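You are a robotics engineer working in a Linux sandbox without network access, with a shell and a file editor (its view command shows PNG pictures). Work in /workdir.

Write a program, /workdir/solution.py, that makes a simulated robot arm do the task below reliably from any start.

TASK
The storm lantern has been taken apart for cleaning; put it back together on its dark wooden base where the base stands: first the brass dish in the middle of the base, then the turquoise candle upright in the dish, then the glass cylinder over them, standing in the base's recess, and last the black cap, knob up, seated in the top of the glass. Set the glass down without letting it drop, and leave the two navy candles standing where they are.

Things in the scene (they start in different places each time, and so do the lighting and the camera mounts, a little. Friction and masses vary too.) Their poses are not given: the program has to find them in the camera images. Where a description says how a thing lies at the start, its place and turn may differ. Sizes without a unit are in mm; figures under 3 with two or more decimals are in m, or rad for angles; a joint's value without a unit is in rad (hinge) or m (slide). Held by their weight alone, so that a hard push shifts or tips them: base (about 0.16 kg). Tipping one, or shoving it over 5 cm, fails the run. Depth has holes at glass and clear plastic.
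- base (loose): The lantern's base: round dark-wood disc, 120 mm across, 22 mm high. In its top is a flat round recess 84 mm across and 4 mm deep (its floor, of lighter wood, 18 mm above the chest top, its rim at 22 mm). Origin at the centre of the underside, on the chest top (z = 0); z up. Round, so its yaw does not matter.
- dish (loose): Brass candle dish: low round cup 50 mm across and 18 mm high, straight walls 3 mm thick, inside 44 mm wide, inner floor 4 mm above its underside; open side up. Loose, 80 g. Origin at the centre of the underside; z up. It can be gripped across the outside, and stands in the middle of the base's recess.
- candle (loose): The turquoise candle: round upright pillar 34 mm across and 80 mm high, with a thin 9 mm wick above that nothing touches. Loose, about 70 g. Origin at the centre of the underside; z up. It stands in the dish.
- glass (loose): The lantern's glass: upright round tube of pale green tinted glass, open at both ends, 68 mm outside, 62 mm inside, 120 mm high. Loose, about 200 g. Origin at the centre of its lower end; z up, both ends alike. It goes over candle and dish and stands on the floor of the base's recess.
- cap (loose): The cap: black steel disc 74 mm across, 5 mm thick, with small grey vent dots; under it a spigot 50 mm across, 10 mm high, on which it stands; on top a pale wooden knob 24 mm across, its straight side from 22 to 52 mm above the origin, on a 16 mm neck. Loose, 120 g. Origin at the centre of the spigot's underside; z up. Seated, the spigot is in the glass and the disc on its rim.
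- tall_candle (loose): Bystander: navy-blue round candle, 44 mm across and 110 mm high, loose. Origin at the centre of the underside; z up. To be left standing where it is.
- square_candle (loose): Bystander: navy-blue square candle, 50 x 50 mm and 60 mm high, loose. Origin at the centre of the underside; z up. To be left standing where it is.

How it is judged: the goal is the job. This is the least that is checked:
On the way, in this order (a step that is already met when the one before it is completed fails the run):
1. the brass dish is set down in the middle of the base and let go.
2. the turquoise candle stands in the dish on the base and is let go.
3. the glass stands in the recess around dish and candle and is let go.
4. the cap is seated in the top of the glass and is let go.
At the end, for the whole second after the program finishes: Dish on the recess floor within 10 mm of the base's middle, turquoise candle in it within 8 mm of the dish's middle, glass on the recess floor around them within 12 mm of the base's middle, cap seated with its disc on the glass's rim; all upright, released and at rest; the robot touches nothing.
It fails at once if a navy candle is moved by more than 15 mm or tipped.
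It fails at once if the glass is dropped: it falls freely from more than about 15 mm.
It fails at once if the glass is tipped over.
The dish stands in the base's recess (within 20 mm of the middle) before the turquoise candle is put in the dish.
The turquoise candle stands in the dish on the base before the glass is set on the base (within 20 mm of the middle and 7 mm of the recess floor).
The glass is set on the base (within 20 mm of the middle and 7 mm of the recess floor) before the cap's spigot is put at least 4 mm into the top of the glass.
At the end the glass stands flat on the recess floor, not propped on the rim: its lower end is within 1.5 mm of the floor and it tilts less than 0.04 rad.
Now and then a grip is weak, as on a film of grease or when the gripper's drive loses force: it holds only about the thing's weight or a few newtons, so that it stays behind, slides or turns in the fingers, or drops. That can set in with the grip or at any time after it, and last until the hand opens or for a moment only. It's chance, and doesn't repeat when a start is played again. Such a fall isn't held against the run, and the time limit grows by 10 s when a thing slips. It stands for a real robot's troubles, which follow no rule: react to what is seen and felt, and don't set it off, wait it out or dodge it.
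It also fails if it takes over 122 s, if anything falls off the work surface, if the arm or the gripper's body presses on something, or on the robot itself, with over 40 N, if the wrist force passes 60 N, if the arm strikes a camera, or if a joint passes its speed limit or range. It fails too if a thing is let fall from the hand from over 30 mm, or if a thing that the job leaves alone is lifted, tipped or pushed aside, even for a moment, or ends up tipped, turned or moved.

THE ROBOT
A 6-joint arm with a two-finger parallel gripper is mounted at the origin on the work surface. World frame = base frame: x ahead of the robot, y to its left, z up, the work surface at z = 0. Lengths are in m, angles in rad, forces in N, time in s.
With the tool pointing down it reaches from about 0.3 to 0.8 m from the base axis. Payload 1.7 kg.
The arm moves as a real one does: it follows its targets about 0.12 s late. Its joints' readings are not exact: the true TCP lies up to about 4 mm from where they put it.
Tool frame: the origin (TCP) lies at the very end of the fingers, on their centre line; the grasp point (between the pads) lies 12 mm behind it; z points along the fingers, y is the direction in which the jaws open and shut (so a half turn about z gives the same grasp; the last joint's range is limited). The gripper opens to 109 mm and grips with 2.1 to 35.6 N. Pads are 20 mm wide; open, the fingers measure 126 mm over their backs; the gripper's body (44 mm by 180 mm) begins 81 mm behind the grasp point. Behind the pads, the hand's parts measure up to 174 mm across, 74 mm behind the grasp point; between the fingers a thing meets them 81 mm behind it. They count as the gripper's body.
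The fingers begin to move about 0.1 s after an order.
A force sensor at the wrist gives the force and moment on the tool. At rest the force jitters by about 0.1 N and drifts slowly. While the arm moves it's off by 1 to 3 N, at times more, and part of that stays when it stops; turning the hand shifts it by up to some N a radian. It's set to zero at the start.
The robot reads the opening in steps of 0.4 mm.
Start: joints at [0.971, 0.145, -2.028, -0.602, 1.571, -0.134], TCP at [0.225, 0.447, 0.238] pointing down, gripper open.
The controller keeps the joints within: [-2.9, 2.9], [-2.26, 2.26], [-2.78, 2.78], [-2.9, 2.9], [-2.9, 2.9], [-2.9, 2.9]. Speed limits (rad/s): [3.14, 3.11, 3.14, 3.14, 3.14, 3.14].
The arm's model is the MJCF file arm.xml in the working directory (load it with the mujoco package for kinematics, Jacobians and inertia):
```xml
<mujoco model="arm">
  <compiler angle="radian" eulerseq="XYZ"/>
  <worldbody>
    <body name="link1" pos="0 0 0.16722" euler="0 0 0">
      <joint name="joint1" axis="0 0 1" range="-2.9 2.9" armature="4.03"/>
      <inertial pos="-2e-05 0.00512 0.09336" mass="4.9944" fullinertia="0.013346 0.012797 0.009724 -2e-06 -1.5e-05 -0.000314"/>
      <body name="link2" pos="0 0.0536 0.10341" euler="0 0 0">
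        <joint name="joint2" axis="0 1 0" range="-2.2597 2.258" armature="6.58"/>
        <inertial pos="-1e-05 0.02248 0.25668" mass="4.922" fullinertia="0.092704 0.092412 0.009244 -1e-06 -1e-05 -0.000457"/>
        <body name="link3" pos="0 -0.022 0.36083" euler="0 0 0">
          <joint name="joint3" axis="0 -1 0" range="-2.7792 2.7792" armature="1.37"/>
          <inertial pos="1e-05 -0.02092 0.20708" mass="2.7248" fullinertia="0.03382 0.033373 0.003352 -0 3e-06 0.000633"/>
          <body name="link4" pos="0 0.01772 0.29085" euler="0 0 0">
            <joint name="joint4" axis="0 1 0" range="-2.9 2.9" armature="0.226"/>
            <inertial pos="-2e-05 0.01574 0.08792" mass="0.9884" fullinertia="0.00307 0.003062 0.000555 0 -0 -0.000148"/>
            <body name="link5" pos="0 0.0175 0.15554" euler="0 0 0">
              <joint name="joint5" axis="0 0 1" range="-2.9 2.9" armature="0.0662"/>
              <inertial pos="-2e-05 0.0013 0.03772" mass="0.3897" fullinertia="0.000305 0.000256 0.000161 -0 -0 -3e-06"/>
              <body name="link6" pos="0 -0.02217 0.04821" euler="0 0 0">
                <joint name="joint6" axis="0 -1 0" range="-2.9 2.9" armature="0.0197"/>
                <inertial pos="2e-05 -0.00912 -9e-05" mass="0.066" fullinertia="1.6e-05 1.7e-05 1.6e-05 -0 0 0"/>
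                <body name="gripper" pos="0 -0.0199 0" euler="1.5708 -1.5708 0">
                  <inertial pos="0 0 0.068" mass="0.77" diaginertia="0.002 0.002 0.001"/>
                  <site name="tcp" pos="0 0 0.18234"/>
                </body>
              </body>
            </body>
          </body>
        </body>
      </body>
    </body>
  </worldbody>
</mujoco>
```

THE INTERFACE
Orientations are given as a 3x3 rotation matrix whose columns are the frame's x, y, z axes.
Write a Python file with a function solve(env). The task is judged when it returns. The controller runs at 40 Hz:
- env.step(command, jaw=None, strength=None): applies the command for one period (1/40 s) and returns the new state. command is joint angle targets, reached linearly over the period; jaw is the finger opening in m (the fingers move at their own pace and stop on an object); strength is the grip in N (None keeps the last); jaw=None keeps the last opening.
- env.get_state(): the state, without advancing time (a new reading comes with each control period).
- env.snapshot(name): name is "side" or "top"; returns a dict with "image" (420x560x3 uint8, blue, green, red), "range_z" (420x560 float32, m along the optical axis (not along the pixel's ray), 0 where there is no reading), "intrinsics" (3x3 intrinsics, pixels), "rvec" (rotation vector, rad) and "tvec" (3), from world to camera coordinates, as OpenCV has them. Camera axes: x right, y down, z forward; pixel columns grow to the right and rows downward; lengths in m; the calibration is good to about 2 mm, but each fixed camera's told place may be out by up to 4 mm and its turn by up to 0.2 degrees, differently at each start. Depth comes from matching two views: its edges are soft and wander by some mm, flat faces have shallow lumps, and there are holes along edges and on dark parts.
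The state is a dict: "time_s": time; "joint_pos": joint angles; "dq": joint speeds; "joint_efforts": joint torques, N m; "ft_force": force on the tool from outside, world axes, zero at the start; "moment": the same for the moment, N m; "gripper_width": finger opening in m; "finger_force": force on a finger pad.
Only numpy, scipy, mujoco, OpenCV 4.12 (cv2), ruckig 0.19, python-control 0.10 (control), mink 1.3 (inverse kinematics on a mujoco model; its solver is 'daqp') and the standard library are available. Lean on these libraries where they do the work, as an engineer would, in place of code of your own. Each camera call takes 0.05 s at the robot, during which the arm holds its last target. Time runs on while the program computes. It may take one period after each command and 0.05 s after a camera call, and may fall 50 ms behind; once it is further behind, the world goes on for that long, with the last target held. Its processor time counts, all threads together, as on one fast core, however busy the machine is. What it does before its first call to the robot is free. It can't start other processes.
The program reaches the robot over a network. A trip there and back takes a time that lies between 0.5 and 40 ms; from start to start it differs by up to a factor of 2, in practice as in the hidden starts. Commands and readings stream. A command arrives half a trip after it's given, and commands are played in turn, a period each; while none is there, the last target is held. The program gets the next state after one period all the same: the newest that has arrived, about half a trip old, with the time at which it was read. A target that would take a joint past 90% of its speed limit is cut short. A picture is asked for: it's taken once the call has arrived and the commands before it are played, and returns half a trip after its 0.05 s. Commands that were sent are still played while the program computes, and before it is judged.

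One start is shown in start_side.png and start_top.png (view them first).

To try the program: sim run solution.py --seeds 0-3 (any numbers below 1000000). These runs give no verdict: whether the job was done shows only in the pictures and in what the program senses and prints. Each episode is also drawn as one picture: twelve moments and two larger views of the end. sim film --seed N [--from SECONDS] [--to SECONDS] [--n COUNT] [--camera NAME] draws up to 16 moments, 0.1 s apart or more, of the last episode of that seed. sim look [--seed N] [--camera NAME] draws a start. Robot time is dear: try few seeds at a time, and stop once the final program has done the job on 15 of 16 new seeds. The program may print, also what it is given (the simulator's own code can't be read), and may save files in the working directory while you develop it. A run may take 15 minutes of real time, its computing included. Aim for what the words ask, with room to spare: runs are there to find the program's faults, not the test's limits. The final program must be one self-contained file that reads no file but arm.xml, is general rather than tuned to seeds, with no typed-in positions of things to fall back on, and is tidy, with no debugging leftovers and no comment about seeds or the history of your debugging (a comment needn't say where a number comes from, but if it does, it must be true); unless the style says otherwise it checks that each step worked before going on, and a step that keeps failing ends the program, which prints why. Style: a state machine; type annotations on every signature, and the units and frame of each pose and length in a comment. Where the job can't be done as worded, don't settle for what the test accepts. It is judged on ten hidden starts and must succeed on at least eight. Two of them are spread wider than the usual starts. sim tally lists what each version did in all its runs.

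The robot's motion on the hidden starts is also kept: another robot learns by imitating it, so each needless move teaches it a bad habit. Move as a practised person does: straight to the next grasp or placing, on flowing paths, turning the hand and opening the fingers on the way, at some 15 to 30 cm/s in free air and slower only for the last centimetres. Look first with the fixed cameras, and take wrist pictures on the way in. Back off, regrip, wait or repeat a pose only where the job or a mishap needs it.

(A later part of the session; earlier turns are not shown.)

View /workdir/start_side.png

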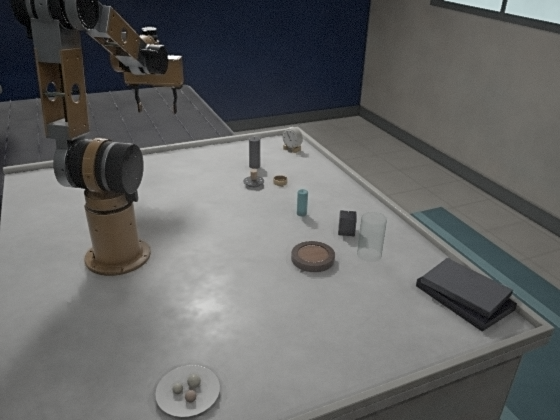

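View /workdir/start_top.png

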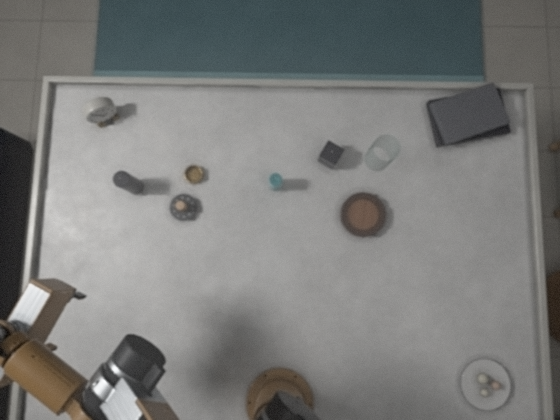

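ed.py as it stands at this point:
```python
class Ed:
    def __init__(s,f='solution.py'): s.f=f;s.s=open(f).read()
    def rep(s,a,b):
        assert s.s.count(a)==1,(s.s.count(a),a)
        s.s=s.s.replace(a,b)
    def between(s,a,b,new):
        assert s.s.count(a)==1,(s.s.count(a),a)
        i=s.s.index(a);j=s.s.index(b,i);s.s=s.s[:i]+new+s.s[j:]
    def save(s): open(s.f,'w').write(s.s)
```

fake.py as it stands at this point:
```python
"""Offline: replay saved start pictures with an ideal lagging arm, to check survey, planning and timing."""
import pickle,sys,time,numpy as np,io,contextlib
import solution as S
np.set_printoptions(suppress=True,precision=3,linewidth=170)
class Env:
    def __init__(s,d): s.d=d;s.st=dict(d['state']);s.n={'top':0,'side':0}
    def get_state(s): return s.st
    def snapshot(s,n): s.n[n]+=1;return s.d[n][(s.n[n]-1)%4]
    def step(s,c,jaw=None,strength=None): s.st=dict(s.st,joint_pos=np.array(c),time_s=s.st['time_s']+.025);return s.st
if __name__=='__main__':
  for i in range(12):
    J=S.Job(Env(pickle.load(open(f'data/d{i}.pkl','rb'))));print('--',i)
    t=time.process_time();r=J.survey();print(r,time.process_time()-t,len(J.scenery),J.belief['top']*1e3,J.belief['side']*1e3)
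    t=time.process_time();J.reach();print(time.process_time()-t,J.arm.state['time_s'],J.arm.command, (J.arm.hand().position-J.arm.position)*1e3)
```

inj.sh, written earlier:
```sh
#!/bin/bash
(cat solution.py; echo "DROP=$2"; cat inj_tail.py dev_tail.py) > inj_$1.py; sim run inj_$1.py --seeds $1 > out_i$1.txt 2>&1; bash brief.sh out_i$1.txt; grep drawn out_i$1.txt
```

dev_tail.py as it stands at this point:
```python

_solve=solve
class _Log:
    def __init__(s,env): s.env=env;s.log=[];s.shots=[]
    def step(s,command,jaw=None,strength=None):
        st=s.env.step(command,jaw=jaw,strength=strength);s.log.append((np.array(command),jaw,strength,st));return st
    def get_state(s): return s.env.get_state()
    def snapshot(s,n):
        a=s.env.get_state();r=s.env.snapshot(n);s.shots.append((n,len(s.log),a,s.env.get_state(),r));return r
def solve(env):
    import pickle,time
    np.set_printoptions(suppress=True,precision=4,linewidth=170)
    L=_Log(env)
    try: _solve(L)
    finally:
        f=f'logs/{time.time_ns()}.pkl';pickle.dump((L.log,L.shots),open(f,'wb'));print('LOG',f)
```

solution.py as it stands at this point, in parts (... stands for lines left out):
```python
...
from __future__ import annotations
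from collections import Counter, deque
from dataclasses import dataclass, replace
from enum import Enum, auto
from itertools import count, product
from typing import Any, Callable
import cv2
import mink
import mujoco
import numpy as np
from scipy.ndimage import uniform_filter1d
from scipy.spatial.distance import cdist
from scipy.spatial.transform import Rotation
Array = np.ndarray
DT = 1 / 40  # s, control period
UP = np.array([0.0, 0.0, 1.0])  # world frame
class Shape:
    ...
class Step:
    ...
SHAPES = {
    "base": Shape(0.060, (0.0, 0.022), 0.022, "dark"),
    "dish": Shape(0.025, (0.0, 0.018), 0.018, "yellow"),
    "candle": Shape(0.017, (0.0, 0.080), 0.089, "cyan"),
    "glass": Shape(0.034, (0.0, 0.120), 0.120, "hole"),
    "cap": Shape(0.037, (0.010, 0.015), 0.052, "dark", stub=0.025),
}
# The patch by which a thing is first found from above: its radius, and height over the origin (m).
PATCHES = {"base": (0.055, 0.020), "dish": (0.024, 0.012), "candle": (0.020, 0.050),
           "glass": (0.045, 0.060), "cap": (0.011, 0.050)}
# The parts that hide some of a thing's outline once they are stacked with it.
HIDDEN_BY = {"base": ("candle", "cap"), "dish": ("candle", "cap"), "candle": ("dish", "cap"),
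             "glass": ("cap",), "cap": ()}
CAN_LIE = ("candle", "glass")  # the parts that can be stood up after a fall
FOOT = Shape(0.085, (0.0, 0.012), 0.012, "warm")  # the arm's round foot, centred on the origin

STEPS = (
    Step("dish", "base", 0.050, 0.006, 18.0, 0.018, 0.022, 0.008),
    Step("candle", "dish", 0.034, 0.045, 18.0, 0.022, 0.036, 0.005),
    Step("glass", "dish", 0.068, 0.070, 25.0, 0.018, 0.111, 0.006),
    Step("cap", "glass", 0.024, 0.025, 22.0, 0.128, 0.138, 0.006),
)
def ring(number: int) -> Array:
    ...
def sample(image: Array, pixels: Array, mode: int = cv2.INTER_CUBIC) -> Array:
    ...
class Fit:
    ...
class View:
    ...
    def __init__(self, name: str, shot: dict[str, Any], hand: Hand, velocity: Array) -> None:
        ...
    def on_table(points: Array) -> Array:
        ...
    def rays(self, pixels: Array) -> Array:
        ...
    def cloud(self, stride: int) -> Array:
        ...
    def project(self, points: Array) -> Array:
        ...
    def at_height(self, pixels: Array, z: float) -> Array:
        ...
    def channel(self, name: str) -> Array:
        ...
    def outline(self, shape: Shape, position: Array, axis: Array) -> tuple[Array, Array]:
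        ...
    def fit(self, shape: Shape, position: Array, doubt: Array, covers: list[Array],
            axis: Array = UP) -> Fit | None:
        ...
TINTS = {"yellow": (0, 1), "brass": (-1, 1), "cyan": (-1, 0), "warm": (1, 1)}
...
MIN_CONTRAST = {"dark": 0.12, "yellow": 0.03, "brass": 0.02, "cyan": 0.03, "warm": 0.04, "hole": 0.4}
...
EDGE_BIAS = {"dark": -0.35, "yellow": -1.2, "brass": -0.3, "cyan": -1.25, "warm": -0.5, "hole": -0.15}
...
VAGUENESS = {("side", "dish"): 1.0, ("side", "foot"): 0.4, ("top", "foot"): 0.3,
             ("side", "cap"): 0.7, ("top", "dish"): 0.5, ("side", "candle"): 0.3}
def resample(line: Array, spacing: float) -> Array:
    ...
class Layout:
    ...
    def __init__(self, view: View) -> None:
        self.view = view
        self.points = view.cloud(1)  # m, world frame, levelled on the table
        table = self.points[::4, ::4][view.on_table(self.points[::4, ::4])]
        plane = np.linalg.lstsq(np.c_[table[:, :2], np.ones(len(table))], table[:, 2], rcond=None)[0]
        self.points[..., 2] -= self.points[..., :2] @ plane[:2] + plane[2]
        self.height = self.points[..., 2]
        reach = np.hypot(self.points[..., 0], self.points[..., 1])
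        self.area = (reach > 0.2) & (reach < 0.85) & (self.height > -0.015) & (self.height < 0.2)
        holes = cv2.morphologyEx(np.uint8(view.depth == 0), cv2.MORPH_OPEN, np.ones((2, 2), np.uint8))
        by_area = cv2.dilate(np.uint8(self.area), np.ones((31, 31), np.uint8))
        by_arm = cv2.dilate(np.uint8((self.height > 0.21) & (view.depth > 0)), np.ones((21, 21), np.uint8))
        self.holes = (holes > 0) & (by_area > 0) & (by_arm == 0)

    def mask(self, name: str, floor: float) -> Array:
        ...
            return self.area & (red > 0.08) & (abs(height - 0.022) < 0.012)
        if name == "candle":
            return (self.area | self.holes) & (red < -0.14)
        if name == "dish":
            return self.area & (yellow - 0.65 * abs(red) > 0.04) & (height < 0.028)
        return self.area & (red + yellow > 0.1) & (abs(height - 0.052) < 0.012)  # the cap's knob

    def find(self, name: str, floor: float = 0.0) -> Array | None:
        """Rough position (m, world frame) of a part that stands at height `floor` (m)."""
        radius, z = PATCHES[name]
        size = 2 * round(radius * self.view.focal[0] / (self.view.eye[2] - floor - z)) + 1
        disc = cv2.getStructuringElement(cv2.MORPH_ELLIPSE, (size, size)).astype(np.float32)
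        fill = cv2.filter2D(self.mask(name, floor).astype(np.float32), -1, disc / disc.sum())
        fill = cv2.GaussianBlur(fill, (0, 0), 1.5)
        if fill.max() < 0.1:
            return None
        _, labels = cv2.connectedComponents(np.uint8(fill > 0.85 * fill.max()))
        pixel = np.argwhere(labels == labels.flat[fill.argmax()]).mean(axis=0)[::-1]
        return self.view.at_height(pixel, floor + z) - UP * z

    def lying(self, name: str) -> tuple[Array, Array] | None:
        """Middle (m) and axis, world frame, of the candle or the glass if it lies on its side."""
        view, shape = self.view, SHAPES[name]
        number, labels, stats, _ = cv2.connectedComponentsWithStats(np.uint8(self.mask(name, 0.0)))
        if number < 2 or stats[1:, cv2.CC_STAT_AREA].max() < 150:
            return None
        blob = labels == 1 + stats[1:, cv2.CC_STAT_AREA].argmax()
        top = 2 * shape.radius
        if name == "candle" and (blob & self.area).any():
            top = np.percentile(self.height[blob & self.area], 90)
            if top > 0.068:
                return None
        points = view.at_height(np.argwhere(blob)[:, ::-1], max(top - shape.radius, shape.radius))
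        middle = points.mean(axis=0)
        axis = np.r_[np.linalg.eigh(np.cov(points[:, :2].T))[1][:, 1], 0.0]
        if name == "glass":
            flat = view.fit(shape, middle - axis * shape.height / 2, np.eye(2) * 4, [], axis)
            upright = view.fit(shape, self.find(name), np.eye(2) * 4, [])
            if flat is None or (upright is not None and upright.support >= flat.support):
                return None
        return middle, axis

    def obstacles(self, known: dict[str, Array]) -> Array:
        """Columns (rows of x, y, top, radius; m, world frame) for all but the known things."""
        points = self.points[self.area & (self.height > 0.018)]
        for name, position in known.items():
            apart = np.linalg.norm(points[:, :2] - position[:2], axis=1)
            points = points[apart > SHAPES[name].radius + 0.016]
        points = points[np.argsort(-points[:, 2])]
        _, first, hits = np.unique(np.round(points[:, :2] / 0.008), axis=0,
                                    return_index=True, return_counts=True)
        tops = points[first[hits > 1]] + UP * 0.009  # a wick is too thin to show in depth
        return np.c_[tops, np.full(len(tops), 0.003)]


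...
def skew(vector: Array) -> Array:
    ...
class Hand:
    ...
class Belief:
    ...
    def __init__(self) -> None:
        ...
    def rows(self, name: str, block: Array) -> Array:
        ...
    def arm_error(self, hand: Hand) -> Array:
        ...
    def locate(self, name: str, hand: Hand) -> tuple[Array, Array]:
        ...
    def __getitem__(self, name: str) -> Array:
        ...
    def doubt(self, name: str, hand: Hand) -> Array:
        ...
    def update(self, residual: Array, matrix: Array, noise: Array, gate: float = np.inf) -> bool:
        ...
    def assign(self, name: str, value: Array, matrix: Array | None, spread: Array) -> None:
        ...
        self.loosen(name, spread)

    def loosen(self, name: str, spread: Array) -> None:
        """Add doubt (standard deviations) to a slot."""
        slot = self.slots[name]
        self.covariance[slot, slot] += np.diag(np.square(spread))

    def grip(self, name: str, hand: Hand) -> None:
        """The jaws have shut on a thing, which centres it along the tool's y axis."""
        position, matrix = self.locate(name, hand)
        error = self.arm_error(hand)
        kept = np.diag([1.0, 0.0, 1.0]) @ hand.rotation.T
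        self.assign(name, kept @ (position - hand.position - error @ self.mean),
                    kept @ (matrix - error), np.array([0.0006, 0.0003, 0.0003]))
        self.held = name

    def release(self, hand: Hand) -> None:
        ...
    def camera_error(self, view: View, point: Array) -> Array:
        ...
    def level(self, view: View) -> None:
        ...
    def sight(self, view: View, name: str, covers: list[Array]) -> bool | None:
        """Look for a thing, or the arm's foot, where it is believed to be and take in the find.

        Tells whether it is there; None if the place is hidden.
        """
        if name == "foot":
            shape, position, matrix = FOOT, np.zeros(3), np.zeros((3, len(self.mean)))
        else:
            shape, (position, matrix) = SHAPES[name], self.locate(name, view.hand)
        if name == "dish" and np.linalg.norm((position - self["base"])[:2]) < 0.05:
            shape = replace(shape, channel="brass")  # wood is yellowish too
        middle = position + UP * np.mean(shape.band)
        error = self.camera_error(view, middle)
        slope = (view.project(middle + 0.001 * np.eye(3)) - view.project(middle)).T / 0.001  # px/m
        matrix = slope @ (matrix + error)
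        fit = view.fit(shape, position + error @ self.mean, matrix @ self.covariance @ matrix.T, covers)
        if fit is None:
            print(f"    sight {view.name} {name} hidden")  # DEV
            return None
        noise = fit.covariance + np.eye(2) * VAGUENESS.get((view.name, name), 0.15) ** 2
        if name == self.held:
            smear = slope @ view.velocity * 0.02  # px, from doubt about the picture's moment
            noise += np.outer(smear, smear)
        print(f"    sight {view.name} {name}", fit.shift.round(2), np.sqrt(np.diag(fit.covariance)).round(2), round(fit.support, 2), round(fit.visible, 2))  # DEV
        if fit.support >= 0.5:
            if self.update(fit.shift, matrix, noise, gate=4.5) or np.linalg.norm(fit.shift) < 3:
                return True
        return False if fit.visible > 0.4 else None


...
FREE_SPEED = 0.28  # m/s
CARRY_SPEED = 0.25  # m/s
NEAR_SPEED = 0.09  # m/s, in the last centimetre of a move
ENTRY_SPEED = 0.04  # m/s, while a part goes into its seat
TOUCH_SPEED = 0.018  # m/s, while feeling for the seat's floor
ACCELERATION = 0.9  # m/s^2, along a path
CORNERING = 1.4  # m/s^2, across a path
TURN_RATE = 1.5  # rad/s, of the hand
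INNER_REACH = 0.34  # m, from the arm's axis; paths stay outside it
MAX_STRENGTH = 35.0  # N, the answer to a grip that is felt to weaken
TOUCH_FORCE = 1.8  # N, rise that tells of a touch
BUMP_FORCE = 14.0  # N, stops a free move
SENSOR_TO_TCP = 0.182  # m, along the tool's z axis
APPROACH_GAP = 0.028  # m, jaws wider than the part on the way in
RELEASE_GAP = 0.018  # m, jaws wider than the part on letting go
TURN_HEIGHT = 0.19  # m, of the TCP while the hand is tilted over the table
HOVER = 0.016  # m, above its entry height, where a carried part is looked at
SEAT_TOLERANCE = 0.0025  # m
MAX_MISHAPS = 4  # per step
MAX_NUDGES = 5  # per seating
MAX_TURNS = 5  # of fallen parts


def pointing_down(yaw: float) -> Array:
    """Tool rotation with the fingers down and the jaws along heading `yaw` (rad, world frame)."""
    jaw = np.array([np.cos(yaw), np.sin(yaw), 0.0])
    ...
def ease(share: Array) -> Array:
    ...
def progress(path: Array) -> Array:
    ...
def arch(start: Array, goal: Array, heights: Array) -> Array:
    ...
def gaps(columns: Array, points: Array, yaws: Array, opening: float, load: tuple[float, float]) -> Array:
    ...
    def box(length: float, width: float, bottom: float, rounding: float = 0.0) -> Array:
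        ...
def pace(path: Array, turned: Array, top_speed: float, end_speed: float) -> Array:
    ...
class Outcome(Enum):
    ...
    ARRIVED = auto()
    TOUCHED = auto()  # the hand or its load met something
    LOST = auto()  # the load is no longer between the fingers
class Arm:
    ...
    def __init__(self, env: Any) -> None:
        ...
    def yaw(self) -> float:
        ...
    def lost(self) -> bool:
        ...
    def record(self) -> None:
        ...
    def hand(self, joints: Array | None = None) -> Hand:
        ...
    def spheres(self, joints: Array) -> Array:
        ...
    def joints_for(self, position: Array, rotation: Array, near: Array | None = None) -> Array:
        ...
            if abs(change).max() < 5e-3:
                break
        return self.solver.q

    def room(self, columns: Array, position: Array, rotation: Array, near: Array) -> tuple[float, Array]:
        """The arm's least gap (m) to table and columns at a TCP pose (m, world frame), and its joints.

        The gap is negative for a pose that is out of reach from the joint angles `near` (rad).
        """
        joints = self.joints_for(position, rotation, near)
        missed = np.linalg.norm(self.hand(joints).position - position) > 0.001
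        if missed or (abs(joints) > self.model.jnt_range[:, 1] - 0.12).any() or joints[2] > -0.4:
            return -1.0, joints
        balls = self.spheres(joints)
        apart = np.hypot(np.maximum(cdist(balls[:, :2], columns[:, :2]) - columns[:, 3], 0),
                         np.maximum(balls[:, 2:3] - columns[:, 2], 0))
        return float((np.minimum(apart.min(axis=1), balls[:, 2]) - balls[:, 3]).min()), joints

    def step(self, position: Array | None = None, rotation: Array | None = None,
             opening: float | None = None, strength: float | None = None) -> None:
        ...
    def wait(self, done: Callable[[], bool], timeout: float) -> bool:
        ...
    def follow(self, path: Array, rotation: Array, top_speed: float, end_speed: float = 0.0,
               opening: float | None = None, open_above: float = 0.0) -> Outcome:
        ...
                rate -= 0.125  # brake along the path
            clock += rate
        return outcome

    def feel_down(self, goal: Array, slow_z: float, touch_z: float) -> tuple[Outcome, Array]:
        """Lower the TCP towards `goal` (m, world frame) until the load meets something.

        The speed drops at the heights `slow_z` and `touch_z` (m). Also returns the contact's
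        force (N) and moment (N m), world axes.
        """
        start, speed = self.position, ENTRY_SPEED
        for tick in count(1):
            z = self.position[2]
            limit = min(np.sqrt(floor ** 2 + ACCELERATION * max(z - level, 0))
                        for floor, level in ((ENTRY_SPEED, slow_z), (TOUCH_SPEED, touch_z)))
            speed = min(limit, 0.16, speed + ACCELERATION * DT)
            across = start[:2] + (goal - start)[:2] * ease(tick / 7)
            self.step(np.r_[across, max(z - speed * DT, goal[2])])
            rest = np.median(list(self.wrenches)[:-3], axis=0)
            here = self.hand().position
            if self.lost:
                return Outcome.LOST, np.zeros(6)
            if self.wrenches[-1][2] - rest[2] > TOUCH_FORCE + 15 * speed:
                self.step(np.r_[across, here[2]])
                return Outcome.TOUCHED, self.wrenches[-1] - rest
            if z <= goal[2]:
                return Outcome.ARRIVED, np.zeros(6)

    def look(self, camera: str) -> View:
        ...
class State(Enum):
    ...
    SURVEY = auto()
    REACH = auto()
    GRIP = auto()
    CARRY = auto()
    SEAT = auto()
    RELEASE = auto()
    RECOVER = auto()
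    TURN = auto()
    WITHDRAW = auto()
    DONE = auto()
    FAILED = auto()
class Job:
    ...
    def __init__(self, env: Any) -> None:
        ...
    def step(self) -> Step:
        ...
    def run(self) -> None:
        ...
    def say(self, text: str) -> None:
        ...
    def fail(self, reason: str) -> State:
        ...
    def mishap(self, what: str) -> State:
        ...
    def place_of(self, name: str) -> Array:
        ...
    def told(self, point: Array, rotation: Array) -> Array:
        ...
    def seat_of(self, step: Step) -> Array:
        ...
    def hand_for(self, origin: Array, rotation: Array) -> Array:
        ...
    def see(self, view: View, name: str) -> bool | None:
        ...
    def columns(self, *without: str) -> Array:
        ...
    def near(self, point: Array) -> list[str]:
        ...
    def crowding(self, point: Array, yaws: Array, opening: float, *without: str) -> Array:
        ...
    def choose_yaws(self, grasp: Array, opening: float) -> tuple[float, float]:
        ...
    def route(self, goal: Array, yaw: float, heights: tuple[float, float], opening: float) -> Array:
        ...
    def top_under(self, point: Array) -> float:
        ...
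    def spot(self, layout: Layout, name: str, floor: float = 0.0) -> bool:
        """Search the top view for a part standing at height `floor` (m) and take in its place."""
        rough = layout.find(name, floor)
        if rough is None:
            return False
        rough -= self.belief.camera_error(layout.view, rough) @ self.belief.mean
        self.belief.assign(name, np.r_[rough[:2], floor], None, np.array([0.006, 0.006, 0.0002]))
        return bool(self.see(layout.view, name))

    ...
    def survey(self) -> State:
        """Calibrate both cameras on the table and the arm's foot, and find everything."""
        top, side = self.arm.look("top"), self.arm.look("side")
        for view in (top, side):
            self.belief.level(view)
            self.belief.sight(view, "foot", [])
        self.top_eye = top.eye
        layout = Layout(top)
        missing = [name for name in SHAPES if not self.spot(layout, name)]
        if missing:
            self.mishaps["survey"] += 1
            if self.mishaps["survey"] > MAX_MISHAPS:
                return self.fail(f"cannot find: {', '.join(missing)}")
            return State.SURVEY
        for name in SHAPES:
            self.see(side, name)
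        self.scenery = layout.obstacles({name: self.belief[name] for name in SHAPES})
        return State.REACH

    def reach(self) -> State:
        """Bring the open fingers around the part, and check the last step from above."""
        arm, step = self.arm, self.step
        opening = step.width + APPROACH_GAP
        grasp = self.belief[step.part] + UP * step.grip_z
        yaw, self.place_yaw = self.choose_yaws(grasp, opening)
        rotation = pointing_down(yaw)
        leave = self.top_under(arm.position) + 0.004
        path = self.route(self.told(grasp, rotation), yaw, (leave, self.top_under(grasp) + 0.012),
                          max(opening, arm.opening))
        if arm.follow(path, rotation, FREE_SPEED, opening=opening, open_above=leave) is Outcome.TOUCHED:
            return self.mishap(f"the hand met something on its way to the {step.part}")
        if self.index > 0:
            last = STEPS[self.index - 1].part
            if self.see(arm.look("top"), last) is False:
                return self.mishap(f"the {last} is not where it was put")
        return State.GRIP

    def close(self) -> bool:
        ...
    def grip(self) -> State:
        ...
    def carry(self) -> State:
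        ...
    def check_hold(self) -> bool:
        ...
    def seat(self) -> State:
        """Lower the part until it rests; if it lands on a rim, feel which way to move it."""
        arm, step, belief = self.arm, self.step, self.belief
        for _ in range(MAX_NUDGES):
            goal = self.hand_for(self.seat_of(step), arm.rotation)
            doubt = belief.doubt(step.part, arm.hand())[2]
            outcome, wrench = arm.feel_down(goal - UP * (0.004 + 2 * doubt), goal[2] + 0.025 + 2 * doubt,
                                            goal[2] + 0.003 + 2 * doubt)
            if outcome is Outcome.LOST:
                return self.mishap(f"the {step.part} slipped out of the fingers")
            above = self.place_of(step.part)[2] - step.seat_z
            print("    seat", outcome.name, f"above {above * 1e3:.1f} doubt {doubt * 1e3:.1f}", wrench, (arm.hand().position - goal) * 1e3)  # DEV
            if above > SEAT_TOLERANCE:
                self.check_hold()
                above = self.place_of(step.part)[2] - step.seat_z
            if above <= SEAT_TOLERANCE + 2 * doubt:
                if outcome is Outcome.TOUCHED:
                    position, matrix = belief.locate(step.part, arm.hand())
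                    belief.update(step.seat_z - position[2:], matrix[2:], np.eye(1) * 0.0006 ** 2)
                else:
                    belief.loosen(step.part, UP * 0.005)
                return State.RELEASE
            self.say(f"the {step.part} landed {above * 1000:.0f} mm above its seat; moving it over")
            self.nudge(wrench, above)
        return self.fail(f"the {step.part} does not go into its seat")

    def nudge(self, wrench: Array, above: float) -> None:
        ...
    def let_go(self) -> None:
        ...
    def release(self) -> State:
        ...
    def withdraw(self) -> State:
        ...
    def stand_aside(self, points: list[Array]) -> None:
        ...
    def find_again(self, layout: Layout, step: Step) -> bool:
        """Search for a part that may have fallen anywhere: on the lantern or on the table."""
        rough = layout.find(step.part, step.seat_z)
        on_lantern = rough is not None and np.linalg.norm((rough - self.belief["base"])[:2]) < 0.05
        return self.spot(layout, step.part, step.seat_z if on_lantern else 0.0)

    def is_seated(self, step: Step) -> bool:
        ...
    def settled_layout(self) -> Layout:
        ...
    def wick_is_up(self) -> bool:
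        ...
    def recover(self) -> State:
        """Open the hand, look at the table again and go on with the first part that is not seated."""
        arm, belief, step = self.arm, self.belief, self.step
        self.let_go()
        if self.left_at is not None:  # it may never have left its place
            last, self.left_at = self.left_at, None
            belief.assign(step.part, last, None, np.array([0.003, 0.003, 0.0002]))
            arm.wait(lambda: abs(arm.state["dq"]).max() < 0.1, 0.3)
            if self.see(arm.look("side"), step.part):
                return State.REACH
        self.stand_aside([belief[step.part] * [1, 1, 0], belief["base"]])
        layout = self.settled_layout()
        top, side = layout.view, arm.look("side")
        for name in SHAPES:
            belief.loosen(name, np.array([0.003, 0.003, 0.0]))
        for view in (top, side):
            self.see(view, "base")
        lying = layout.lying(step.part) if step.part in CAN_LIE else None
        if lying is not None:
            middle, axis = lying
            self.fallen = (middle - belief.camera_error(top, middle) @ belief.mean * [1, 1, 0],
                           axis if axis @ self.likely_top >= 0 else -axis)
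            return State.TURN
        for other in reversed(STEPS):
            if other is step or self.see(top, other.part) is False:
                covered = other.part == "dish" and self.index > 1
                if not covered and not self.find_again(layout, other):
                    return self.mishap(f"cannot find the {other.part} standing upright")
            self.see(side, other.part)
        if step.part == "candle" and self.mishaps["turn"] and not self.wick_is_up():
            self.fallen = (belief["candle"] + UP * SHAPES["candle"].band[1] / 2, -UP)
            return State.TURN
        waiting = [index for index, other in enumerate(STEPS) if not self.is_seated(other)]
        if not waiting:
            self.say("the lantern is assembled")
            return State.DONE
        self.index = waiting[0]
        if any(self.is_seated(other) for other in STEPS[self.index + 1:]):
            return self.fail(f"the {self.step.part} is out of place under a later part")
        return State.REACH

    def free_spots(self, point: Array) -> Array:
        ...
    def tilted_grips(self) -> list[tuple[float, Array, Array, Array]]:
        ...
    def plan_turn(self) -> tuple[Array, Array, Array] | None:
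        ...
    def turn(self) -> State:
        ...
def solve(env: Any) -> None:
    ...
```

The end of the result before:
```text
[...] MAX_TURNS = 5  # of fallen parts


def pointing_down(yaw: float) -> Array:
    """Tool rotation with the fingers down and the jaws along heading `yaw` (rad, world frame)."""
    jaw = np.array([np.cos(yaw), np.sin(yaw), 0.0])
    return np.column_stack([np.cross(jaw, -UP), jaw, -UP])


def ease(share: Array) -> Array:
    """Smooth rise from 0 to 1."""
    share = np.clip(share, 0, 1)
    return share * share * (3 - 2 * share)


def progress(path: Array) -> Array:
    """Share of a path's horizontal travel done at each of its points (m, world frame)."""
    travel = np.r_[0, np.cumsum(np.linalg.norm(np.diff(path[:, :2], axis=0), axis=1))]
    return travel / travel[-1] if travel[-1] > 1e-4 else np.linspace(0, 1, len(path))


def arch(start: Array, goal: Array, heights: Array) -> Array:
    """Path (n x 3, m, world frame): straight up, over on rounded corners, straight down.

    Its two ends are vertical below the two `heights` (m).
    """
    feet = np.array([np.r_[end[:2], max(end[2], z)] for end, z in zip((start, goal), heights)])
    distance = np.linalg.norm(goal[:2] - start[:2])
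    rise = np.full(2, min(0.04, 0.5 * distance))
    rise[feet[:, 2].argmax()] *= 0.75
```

```bash
cd /workdir; python - <<'E'
from ed import Ed
e=Ed()
# candidates + verification
e.between('    def find(self, name','    def lying(','''    def find(self, name: str, floor: float = 0.0) -> tuple[Array, float] | None:
        """A thing standing at height `floor` (m): its position (m, world frame) and the fit's support."""
        view, shape, (radius, z) = self.view, SHAPES[name], PATCHES[name]
        if name == "dish" and floor > 0:
            shape = DISH_ON_WOOD
        size = round(radius * view.focal[0] / (view.eye[2] - floor - z))  # px
        disc = cv2.getStructuringElement(cv2.MORPH_ELLIPSE, (2 * size + 1,) * 2).astype(np.float32)
        fill = cv2.filter2D(self.mask(name, floor).astype(np.float32), -1, disc / disc.sum())
        fill = cv2.GaussianBlur(fill, (0, 0), 1.5)
        finds = []
        while len(finds) < 3 and fill.max() > 0.1:
            _, labels = cv2.connectedComponents(np.uint8(fill > 0.85 * fill.max()))
            pixel = np.argwhere(labels == labels.flat[fill.argmax()]).mean(axis=0)[::-1]
            fit = view.fit(shape, view.at_height(pixel, floor + z) - UP * z, np.eye(2) * 4, [])
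            shift, support = (0.0, 0.0) if fit is None else (fit.shift, fit.support)
            finds.append((view.at_height(pixel + shift, floor + z) - UP * z, support))
            if support > 0.75:
                break
            cv2.circle(fill, np.int32(pixel).tolist(), 2 * size + 4, 0.0, -1)
        return max(finds, key=lambda find: find[1], default=None)

''')
e.rep('''            upright = view.fit(shape, self.find(name), np.eye(2) * 4, [])
            if flat is None or (upright is not None and upright.support >= flat.support):''','''            upright = self.find(name)
            if flat is None or (upright is not None and upright[1] >= flat.support):''')
e.rep('''shape = replace(shape, channel="brass")  # wood is yellowish too''','shape = DISH_ON_WOOD')
e.rep("FOOT = Shape",'DISH_ON_WOOD = replace(SHAPES["dish"], channel="brass")  # wood is yellowish too\nFOOT = Shape')
e.rep('''        rough = layout.find(name, floor)
        if rough is None:
            return False
        rough -= self.belief.camera_error(layout.view, rough) @ self.belief.mean
''','''        found = layout.find(name, floor)
        if found is None or found[1] < 0.55:
            return False
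        rough = found[0] - self.belief.camera_error(layout.view, found[0]) @ self.belief.mean
''')
e.rep('''        rough = layout.find(step.part, step.seat_z)
        on_lantern = rough is not None and np.linalg.norm((rough - self.belief["base"])[:2]) < 0.05
        return self.spot(layout, step.part, step.seat_z if on_lantern else 0.0)''','''        found = layout.find(step.part, step.seat_z)
        on_lantern = found is not None and np.linalg.norm((found[0] - self.belief["base"])[:2]) < 0.05
        return self.spot(layout, step.part, step.seat_z if on_lantern else 0.0)''')
e.rep("self.holes = (holes > 0) & (by_area > 0) & (by_arm == 0)","self.holes = (holes > 0) & (by_area > 0) & (by_arm == 0) & (view.light > 0.22)  # clear, not dark")
e.rep("np.ones((21, 21), np.uint8))\n","np.ones((13, 13), np.uint8))\n")
e.between('    def obstacles(','        for name, position in known','''    def obstacles(self, side: View, known: dict[str, Array]) -> Array:
        """Columns (rows of x, y, top, radius; m, world frame) for all but the known things.

        The side view fills in what the arm hides from above.
        """
        extra = side.cloud(1).reshape(-1, 3)
        extra = extra[(abs(extra[:, 2] - 0.08) < 0.055) & (extra[:, 0] > 0.15) & (np.hypot(*extra.T[:2]) > 0.25)]
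        hidden = sample(np.float32(self.height), self.view.project(extra)[None], cv2.INTER_NEAREST)[0] > 0.2
        points = np.vstack([self.points[self.area & (self.height > 0.018)], extra[hidden]])
''')
e.rep("layout.obstacles({name","layout.obstacles(side, {name")
e.rep('''            if self.mishaps["survey"] > MAX_MISHAPS:
                return self.fail(f"cannot find: {', '.join(missing)}")
            return State.SURVEY
''','''            if self.mishaps["survey"] > 2:
                return self.fail(f"cannot find: {', '.join(missing)}")
            self.say(f"cannot see the {missing[0]}; moving the arm out of the view")
            self.stand_aside([self.arm.position * [1, 1, 0], self.arm.position * [1.3, 1.3, 0]])
            return State.SURVEY
''')
e.rep('''        for view in (top, side):
            self.belief.level(view)
            self.belief.sight(view, "foot", [])
''','''        if not self.mishaps["survey"]:
            for view in (top, side):
                self.belief.level(view)
                self.belief.sight(view, "foot", [])
''')
e.rep("INNER_REACH = 0.34","INNER_REACH = 0.40")
e.rep("[:, 1] - 0.12).any() or joints[2] > -0.4","[:, 1] - 0.02).any() or joints[2] > -0.25")
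e.rep("        balls = self.spheres(joints)\n","        balls, columns = self.spheres(joints), np.vstack([columns, OWN_COLUMN])\n")
e.rep("MAX_STRENGTH =","OWN_COLUMN = (0.0, 0.0, 0.35, 0.08)  # x, y, top, radius (m, world frame) of the arm's shoulder\nMAX_STRENGTH =")
e.rep('''        rotation = pointing_down(yaw)
        leave =''','''        rotation = pointing_down(yaw)
        if arm.room(self.scenery, grasp, rotation, arm.command)[0] == -np.inf:
            return self.fail(f"the {step.part} is out of reach")
        leave =''')
e.rep("return -1.0, joints","return -np.inf, joints")
e.rep("The gap is negative for a pose","The gap is minus infinity for a pose")
# joint loosening
e.rep('''    def grip(self, name: str, hand''','''    def jolt(self, names: list[str], spread: float) -> None:
        """Add doubt (m, standard deviation) about a shift along the table that the things share."""
        shift = sum(self.rows(name, np.eye(3)[:2]) for name in names)
        self.covariance += shift.T @ shift * spread ** 2

    def grip(self, name: str, hand''')
e.rep('''        for name in SHAPES:
            belief.loosen(name, np.array([0.003, 0.003, 0.0]))
        for view''','''        belief.jolt(["base"] + [done.part for done in STEPS[:self.index]], 0.006)
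        for other in STEPS:
            belief.jolt([other.part], 0.0007 if other in STEPS[:self.index] else 0.003)
        for view''')
e.rep('''            if other is step or self.see(top, other.part) is False:
                covered = other.part == "dish" and self.index > 1
                if not covered and not self.find_again(layout, other):
                    return self.mishap(f"cannot find the {other.part} standing upright")
''','''            if other.part == "dish" and self.is_seated(STEPS[1]):
                continue  # the candle hides it and keeps it in place
            moved = other is step or self.see(top, other.part) is False
            if moved and not self.find_again(layout, other):
                return self.mishap(f"cannot find the {other.part} standing upright")
''')
# confirm early contact
e.rep('''Also returns the contact's
        force (N) and moment (N m), world axes.''','''Also returns the wrist's
        force (N) and moment (N m), world axes, from just before the end.''')
e.rep("return Outcome.LOST, np.zeros(6)","return Outcome.LOST, rest")
e.rep("return Outcome.TOUCHED, self.wrenches[-1] - rest","return Outcome.TOUCHED, rest")
e.rep("return Outcome.ARRIVED, np.zeros(6)","return Outcome.ARRIVED, rest")
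e.rep("outcome, wrench = arm.feel_down","outcome, rest = arm.feel_down")
e.rep('doubt {doubt * 1e3:.1f}", wrench,','doubt {doubt * 1e3:.1f}", arm.wrenches[-1] - rest,')
e.rep('''            self.say(f"the {step.part} landed {above * 1000:.0f} mm above its seat; moving it over")
            self.nudge(wrench, above)
''','''            for _ in range(3):
                arm.step()
            wrench = np.mean(list(arm.wrenches)[-3:], axis=0) - rest
            if wrench[2] > 0.5 * TOUCH_FORCE:  # a real contact lasts
                self.say(f"the {step.part} landed {above * 1000:.0f} mm above its seat; moving it over")
                self.nudge(wrench, above)
''')
e.rep("for _ in range(MAX_NUDGES)","for _ in range(MAX_LOWERINGS)");e.rep("MAX_NUDGES = 5","MAX_LOWERINGS = 7")
e.save()
e=Ed('dev_tail.py')
e.rep("pickle.dump((L.log,L.shots),","pickle.dump((L.log,L.shots if len(L.shots)<32 else L.shots[:2]+L.shots[-28:]),")
e.save()
E
OMP_NUM_THREADS=1 python fake.py | grep -E "State|hidden|Err" | cut -c1-50
cat >> inj_tail.py <<'E'
_seat=Job.seat
def _s(self):
    p=self.step.part
    if p in OFF:
        d=np.r_[OFF.pop(p),0]*1e-3;self.belief.mean[self.belief.slots[p]]-=self.arm.rotation.T@d;print('OFFSET',p,d)
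    return _seat(self)
Job.seat=_s
E
./inj.sh 8 "{'glass':1.0,'cap':1.2};OFF={}";  ./inj.sh 20-21 "{};OFF={'candle':[5.5,-5.5],'glass':[0,8],'cap':[-8,2]}"
```

```text
State.REACH 0.3423044460000001 528 [ 2.247  0.575 
State.REACH 0.314179322 564 [-1.897  2.171  0.684 
State.REACH 0.2983971050000003 518 [ 0.362 -0.42  
State.REACH 0.36889549499999985 488 [ 0.939 -0.156
State.REACH 0.253856769 518 [-0.547  1.34  -3.506 
State.REACH 0.2716614650000002 537 [-1.466  0.595 
State.REACH 0.2640532219999998 616 [ 0.334  0.145 
State.REACH 0.2737041840000005 528 [-0.971 -1.663 
State.REACH 0.2852206009999998 475 [-0.66  -1.03  
State.REACH 0.27330705700000024 514 [ 2.638  1.245
State.REACH 0.27344188999999997 560 [-2.177 -0.438
State.REACH 0.3106231140000002 523 [ 0.755 -0.366 
seed 8: ran (48.59 s, 0.3 s of it while the program computed)
  peaks : {'wrist_N': 23.19, 'joint_speed': 0.62}
        seat TOUCHED above 0.2 doubt 1.5 [-2.1273  0.1984  7.3485  0.0073  0.3291  0.0045] [0.6075 0.0633 0.1664]
    [  5.18 s] the dish is set down, 0.8 mm from the middle of the base
        seat TOUCHED above 0.3 doubt 1.6 [-2.1342  0.1065  7.6902  0.0271  0.406   0.0132] [0.968  0.0888 0.2883]
    [ 10.32 s] the candle is set down, 1.1 mm from the middle of the dish
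    INJECT glass [ 0.4298 -0.184   0.1744]
        FALTER 14.72
    [ 15.18 s] the glass slipped out of the fingers
    15.18 RECOVER glass
    18.16 TURN glass
    [ 18.16 s] the glass is not upright; turning it
        turn [ 0.3863 -0.048   0.034 ] [-0.5636  0.8261  0.    ] [-0.3985  0.5841 -0.7071] [-0.7051 -0.0531 -0.7071] [ 0.351  -0.1918  0.06  ]
    24.53 RECOVER glass
        seat TOUCHED above 1.8 doubt 1.2 [-0.7022 -0.449   4.9783 -0.043   0.1051 -0.0122] [0.6723 0.0755 1.8067]
    [ 33.10 s] the glass is set down, 0.7 mm from the middle of the dish
    INJECT cap [ 0.5194 -0.2698  0.1628]
        FALTER 37.98
    [ 38.42 s] the cap slipped out of the fingers
    38.42 RECOVER cap
        seat TOUCHED above -0.2 doubt 1.4 [-0.6657  0.3697  5.6258  0.0386  0.2514  0.0028] [ 0.4769  0.1732 -0.1637]
    [ 46.42 s] the cap is set down, 0.5 mm from the middle of the glass
    [ 47.22 s] the lantern is assembled
    {'base': ([0., 0., 0.]), 'dish': ([ 1.523 ,  1.9564, 18.0063]), 'candle': ([ 2.8239,  2.6232, 22.0316]), 'glass': ([ 1.3398,  1.6176, 18.1029]), 'cap': ([  1.6368,   1.8413, 127.9927])} [ 0.6377  0.1188 -0.    ]
    LOG logs/1799217718886327329.pkl
1 run
seed 8 drawn, picture: /workdir/pics/film_34_8.png
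seed 20: ran (33.41 s, 0.18 s of it while the program computed)
  peaks : {'wrist_N': 16.96, 'joint_speed': 0.38}
        FALTER 5.45
        seat TOUCHED above 4.8 doubt 1.5 [-1.7268 -1.1917  8.3573 -0.1731  0.2518 -0.016 ] [ 0.3612 -0.2459  4.8234]
    [  6.08 s] the dish landed 13 mm above its seat; moving it over
        nudge [3.5335 2.8015 0.    ] [5.0151 3.9761 0.    ]
        seat TOUCHED above 12.7 doubt 3.5 [-3.8921 -1.7917 19.4812 -0.2717  0.8345 -0.006 ] [ 0.0044  1.712  12.7012]
    [  7.33 s] the dish is set down, 2.9 mm from the middle of the base
    OFFSET candle [ 0.0055 -0.0055  0.    ]
        seat TOUCHED above 14.1 doubt 1.4 [-2.0097  0.6094  9.5837 -0.0517  0.3653 -0.0055] [ 0.1839  0.8363 14.1489]
    [ 15.62 s] the candle landed 12 mm above its seat; moving it over
        nudge [ 13.0787 -15.2356   0.    ] [ 2.6054 -3.0351  0.    ]
        seat TOUCHED above -1.3 doubt 1.8 [-2.5415 -0.0415  8.1796 -0.1333  0.4408  0.0029] [ 0.572   0.3316 -1.3406]
    [ 17.32 s] the candle is set down, 1.0 mm from the middle of the dish
    OFFSET glass [0.    0.008 0.   ]
        seat TOUCHED above 16.5 doubt 1.3 [ 0.0881 -0.8366  1.1711 -0.1876  0.0223 -0.0109] [ 0.5841  0.2298 16.5251]
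        seat TOUCHED above 1.4 doubt 1.3 [-1.6357 -1.0534  7.4814 -0.1555  0.3242 -0.0092] [0.1842 0.7062 1.4255]
    [ 25.04 s] the glass is set down, 3.1 mm from the middle of the dish
    OFFSET cap [-0.008  0.002  0.   ]
        seat TOUCHED above 9.5 doubt 1.5 [-2.3382 -0.3713 11.5631 -0.1034  0.7301 -0.0067] [ 0.951  -0.0182  9.4321]
    [ 29.75 s] the cap landed 9 mm above its seat; moving it over
        nudge [-37.247  -20.5199   0.    ] [-4.2042 -2.3162  0.    ]
        seat TOUCHED above -0.2 doubt 1.7 [-1.6135 -0.4582  6.1705 -0.1008  0.2697  0.0083] [ 0.244   0.5129 -0.2136]
    [ 31.31 s] the cap is set down, 1.8 mm from the middle of the glass
    [ 32.11 s] the lantern is assembled
    {'base': ([0., 0., 0.]), 'dish': ([-4.1778, -2.3388, 18.1313]), 'candle': ([-1.3274, -2.4182, 21.7896]), 'glass': ([-3.6541,  0.7292, 18.3828]), 'cap': ([ -4.4689,   2.1368, 128.0376])} [ 0.5186  0.336  -0.    ]
    LOG logs/1799217795948080534.pkl
seed 21: ran (32.77 s, 0.15 s of it while the program computed)
  peaks : {'wrist_N': 8.02, 'joint_speed': 0.34}
        seat TOUCHED above -0.1 doubt 1.5 [-0.99    0.408   6.697   0.1294  0.3397  0.0045] [ 0.5792 -0.2237 -0.0935]
    [  5.97 s] the dish is set down, 0.6 mm from the middle of the base
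    OFFSET candle [ 0.0055 -0.0055  0.    ]
        seat TOUCHED above 12.8 doubt 1.3 [-1.3925  0.5244 10.3969  0.0563  0.3662 -0.0113] [ 0.6811 -0.2296 12.7786]
    [ 14.28 s] the candle landed 13 mm above its seat; moving it over
        nudge [  3.6724 -17.842    0.    ] [ 0.8064 -3.9179  0.    ]
        seat TOUCHED above -0.7 doubt 2.0 [-0.8822  0.9493  8.2952  0.1552  0.4475 -0.0041] [ 0.3962 -0.1769 -0.6557]
    [ 15.95 s] the candle is set down, 4.7 mm from the middle of the dish
    OFFSET glass [0.    0.008 0.   ]
        seat TOUCHED above 16.8 doubt 1.1 [-0.0733  0.6067  6.0715 -0.0572  0.1007 -0.0222] [ 0.8278 -0.5229 16.7742]
        seat TOUCHED above 3.2 doubt 1.9 [-1.0182 -0.1856  3.6172  0.0105  0.1395  0.0165] [ 0.1887 -0.2161  3.2327]
    [ 24.82 s] the glass is set down, 0.6 mm from the middle of the dish
    OFFSET cap [-0.008  0.002  0.   ]
        seat TOUCHED above 9.0 doubt 1.4 [-1.3242 -0.8449 10.1913 -0.1407  0.4958  0.023 ] [ 0.7366 -0.5213  9.0062]
        seat TOUCHED above -1.0 doubt 1.6 [-0.7126  0.3384  5.51    0.0602  0.1191 -0.0077] [ 0.6697  0.0986 -0.9946]
    [ 30.60 s] the cap is set down, 0.6 mm from the middle of the glass
    [ 31.40 s] the lantern is assembled
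    {'base': ([0., 0., 0.]), 'dish': ([-0.0431,  0.7025, 18.0242]), 'candle': ([ 5.3653, -0.6045, 22.045 ]), 'glass': ([-0.7615,  0.7678, 18.0291]), 'cap': ([ -0.7596,   1.2362, 127.9025])} [ 0.6408 -0.1926 -0.    ]
    LOG logs/1799217795185159654.pkl
2 run
seed 20 drawn, picture: /workdir/pics/film_36_20.png
seed 21 drawn, picture: /workdir/pics/film_36_21.png
```

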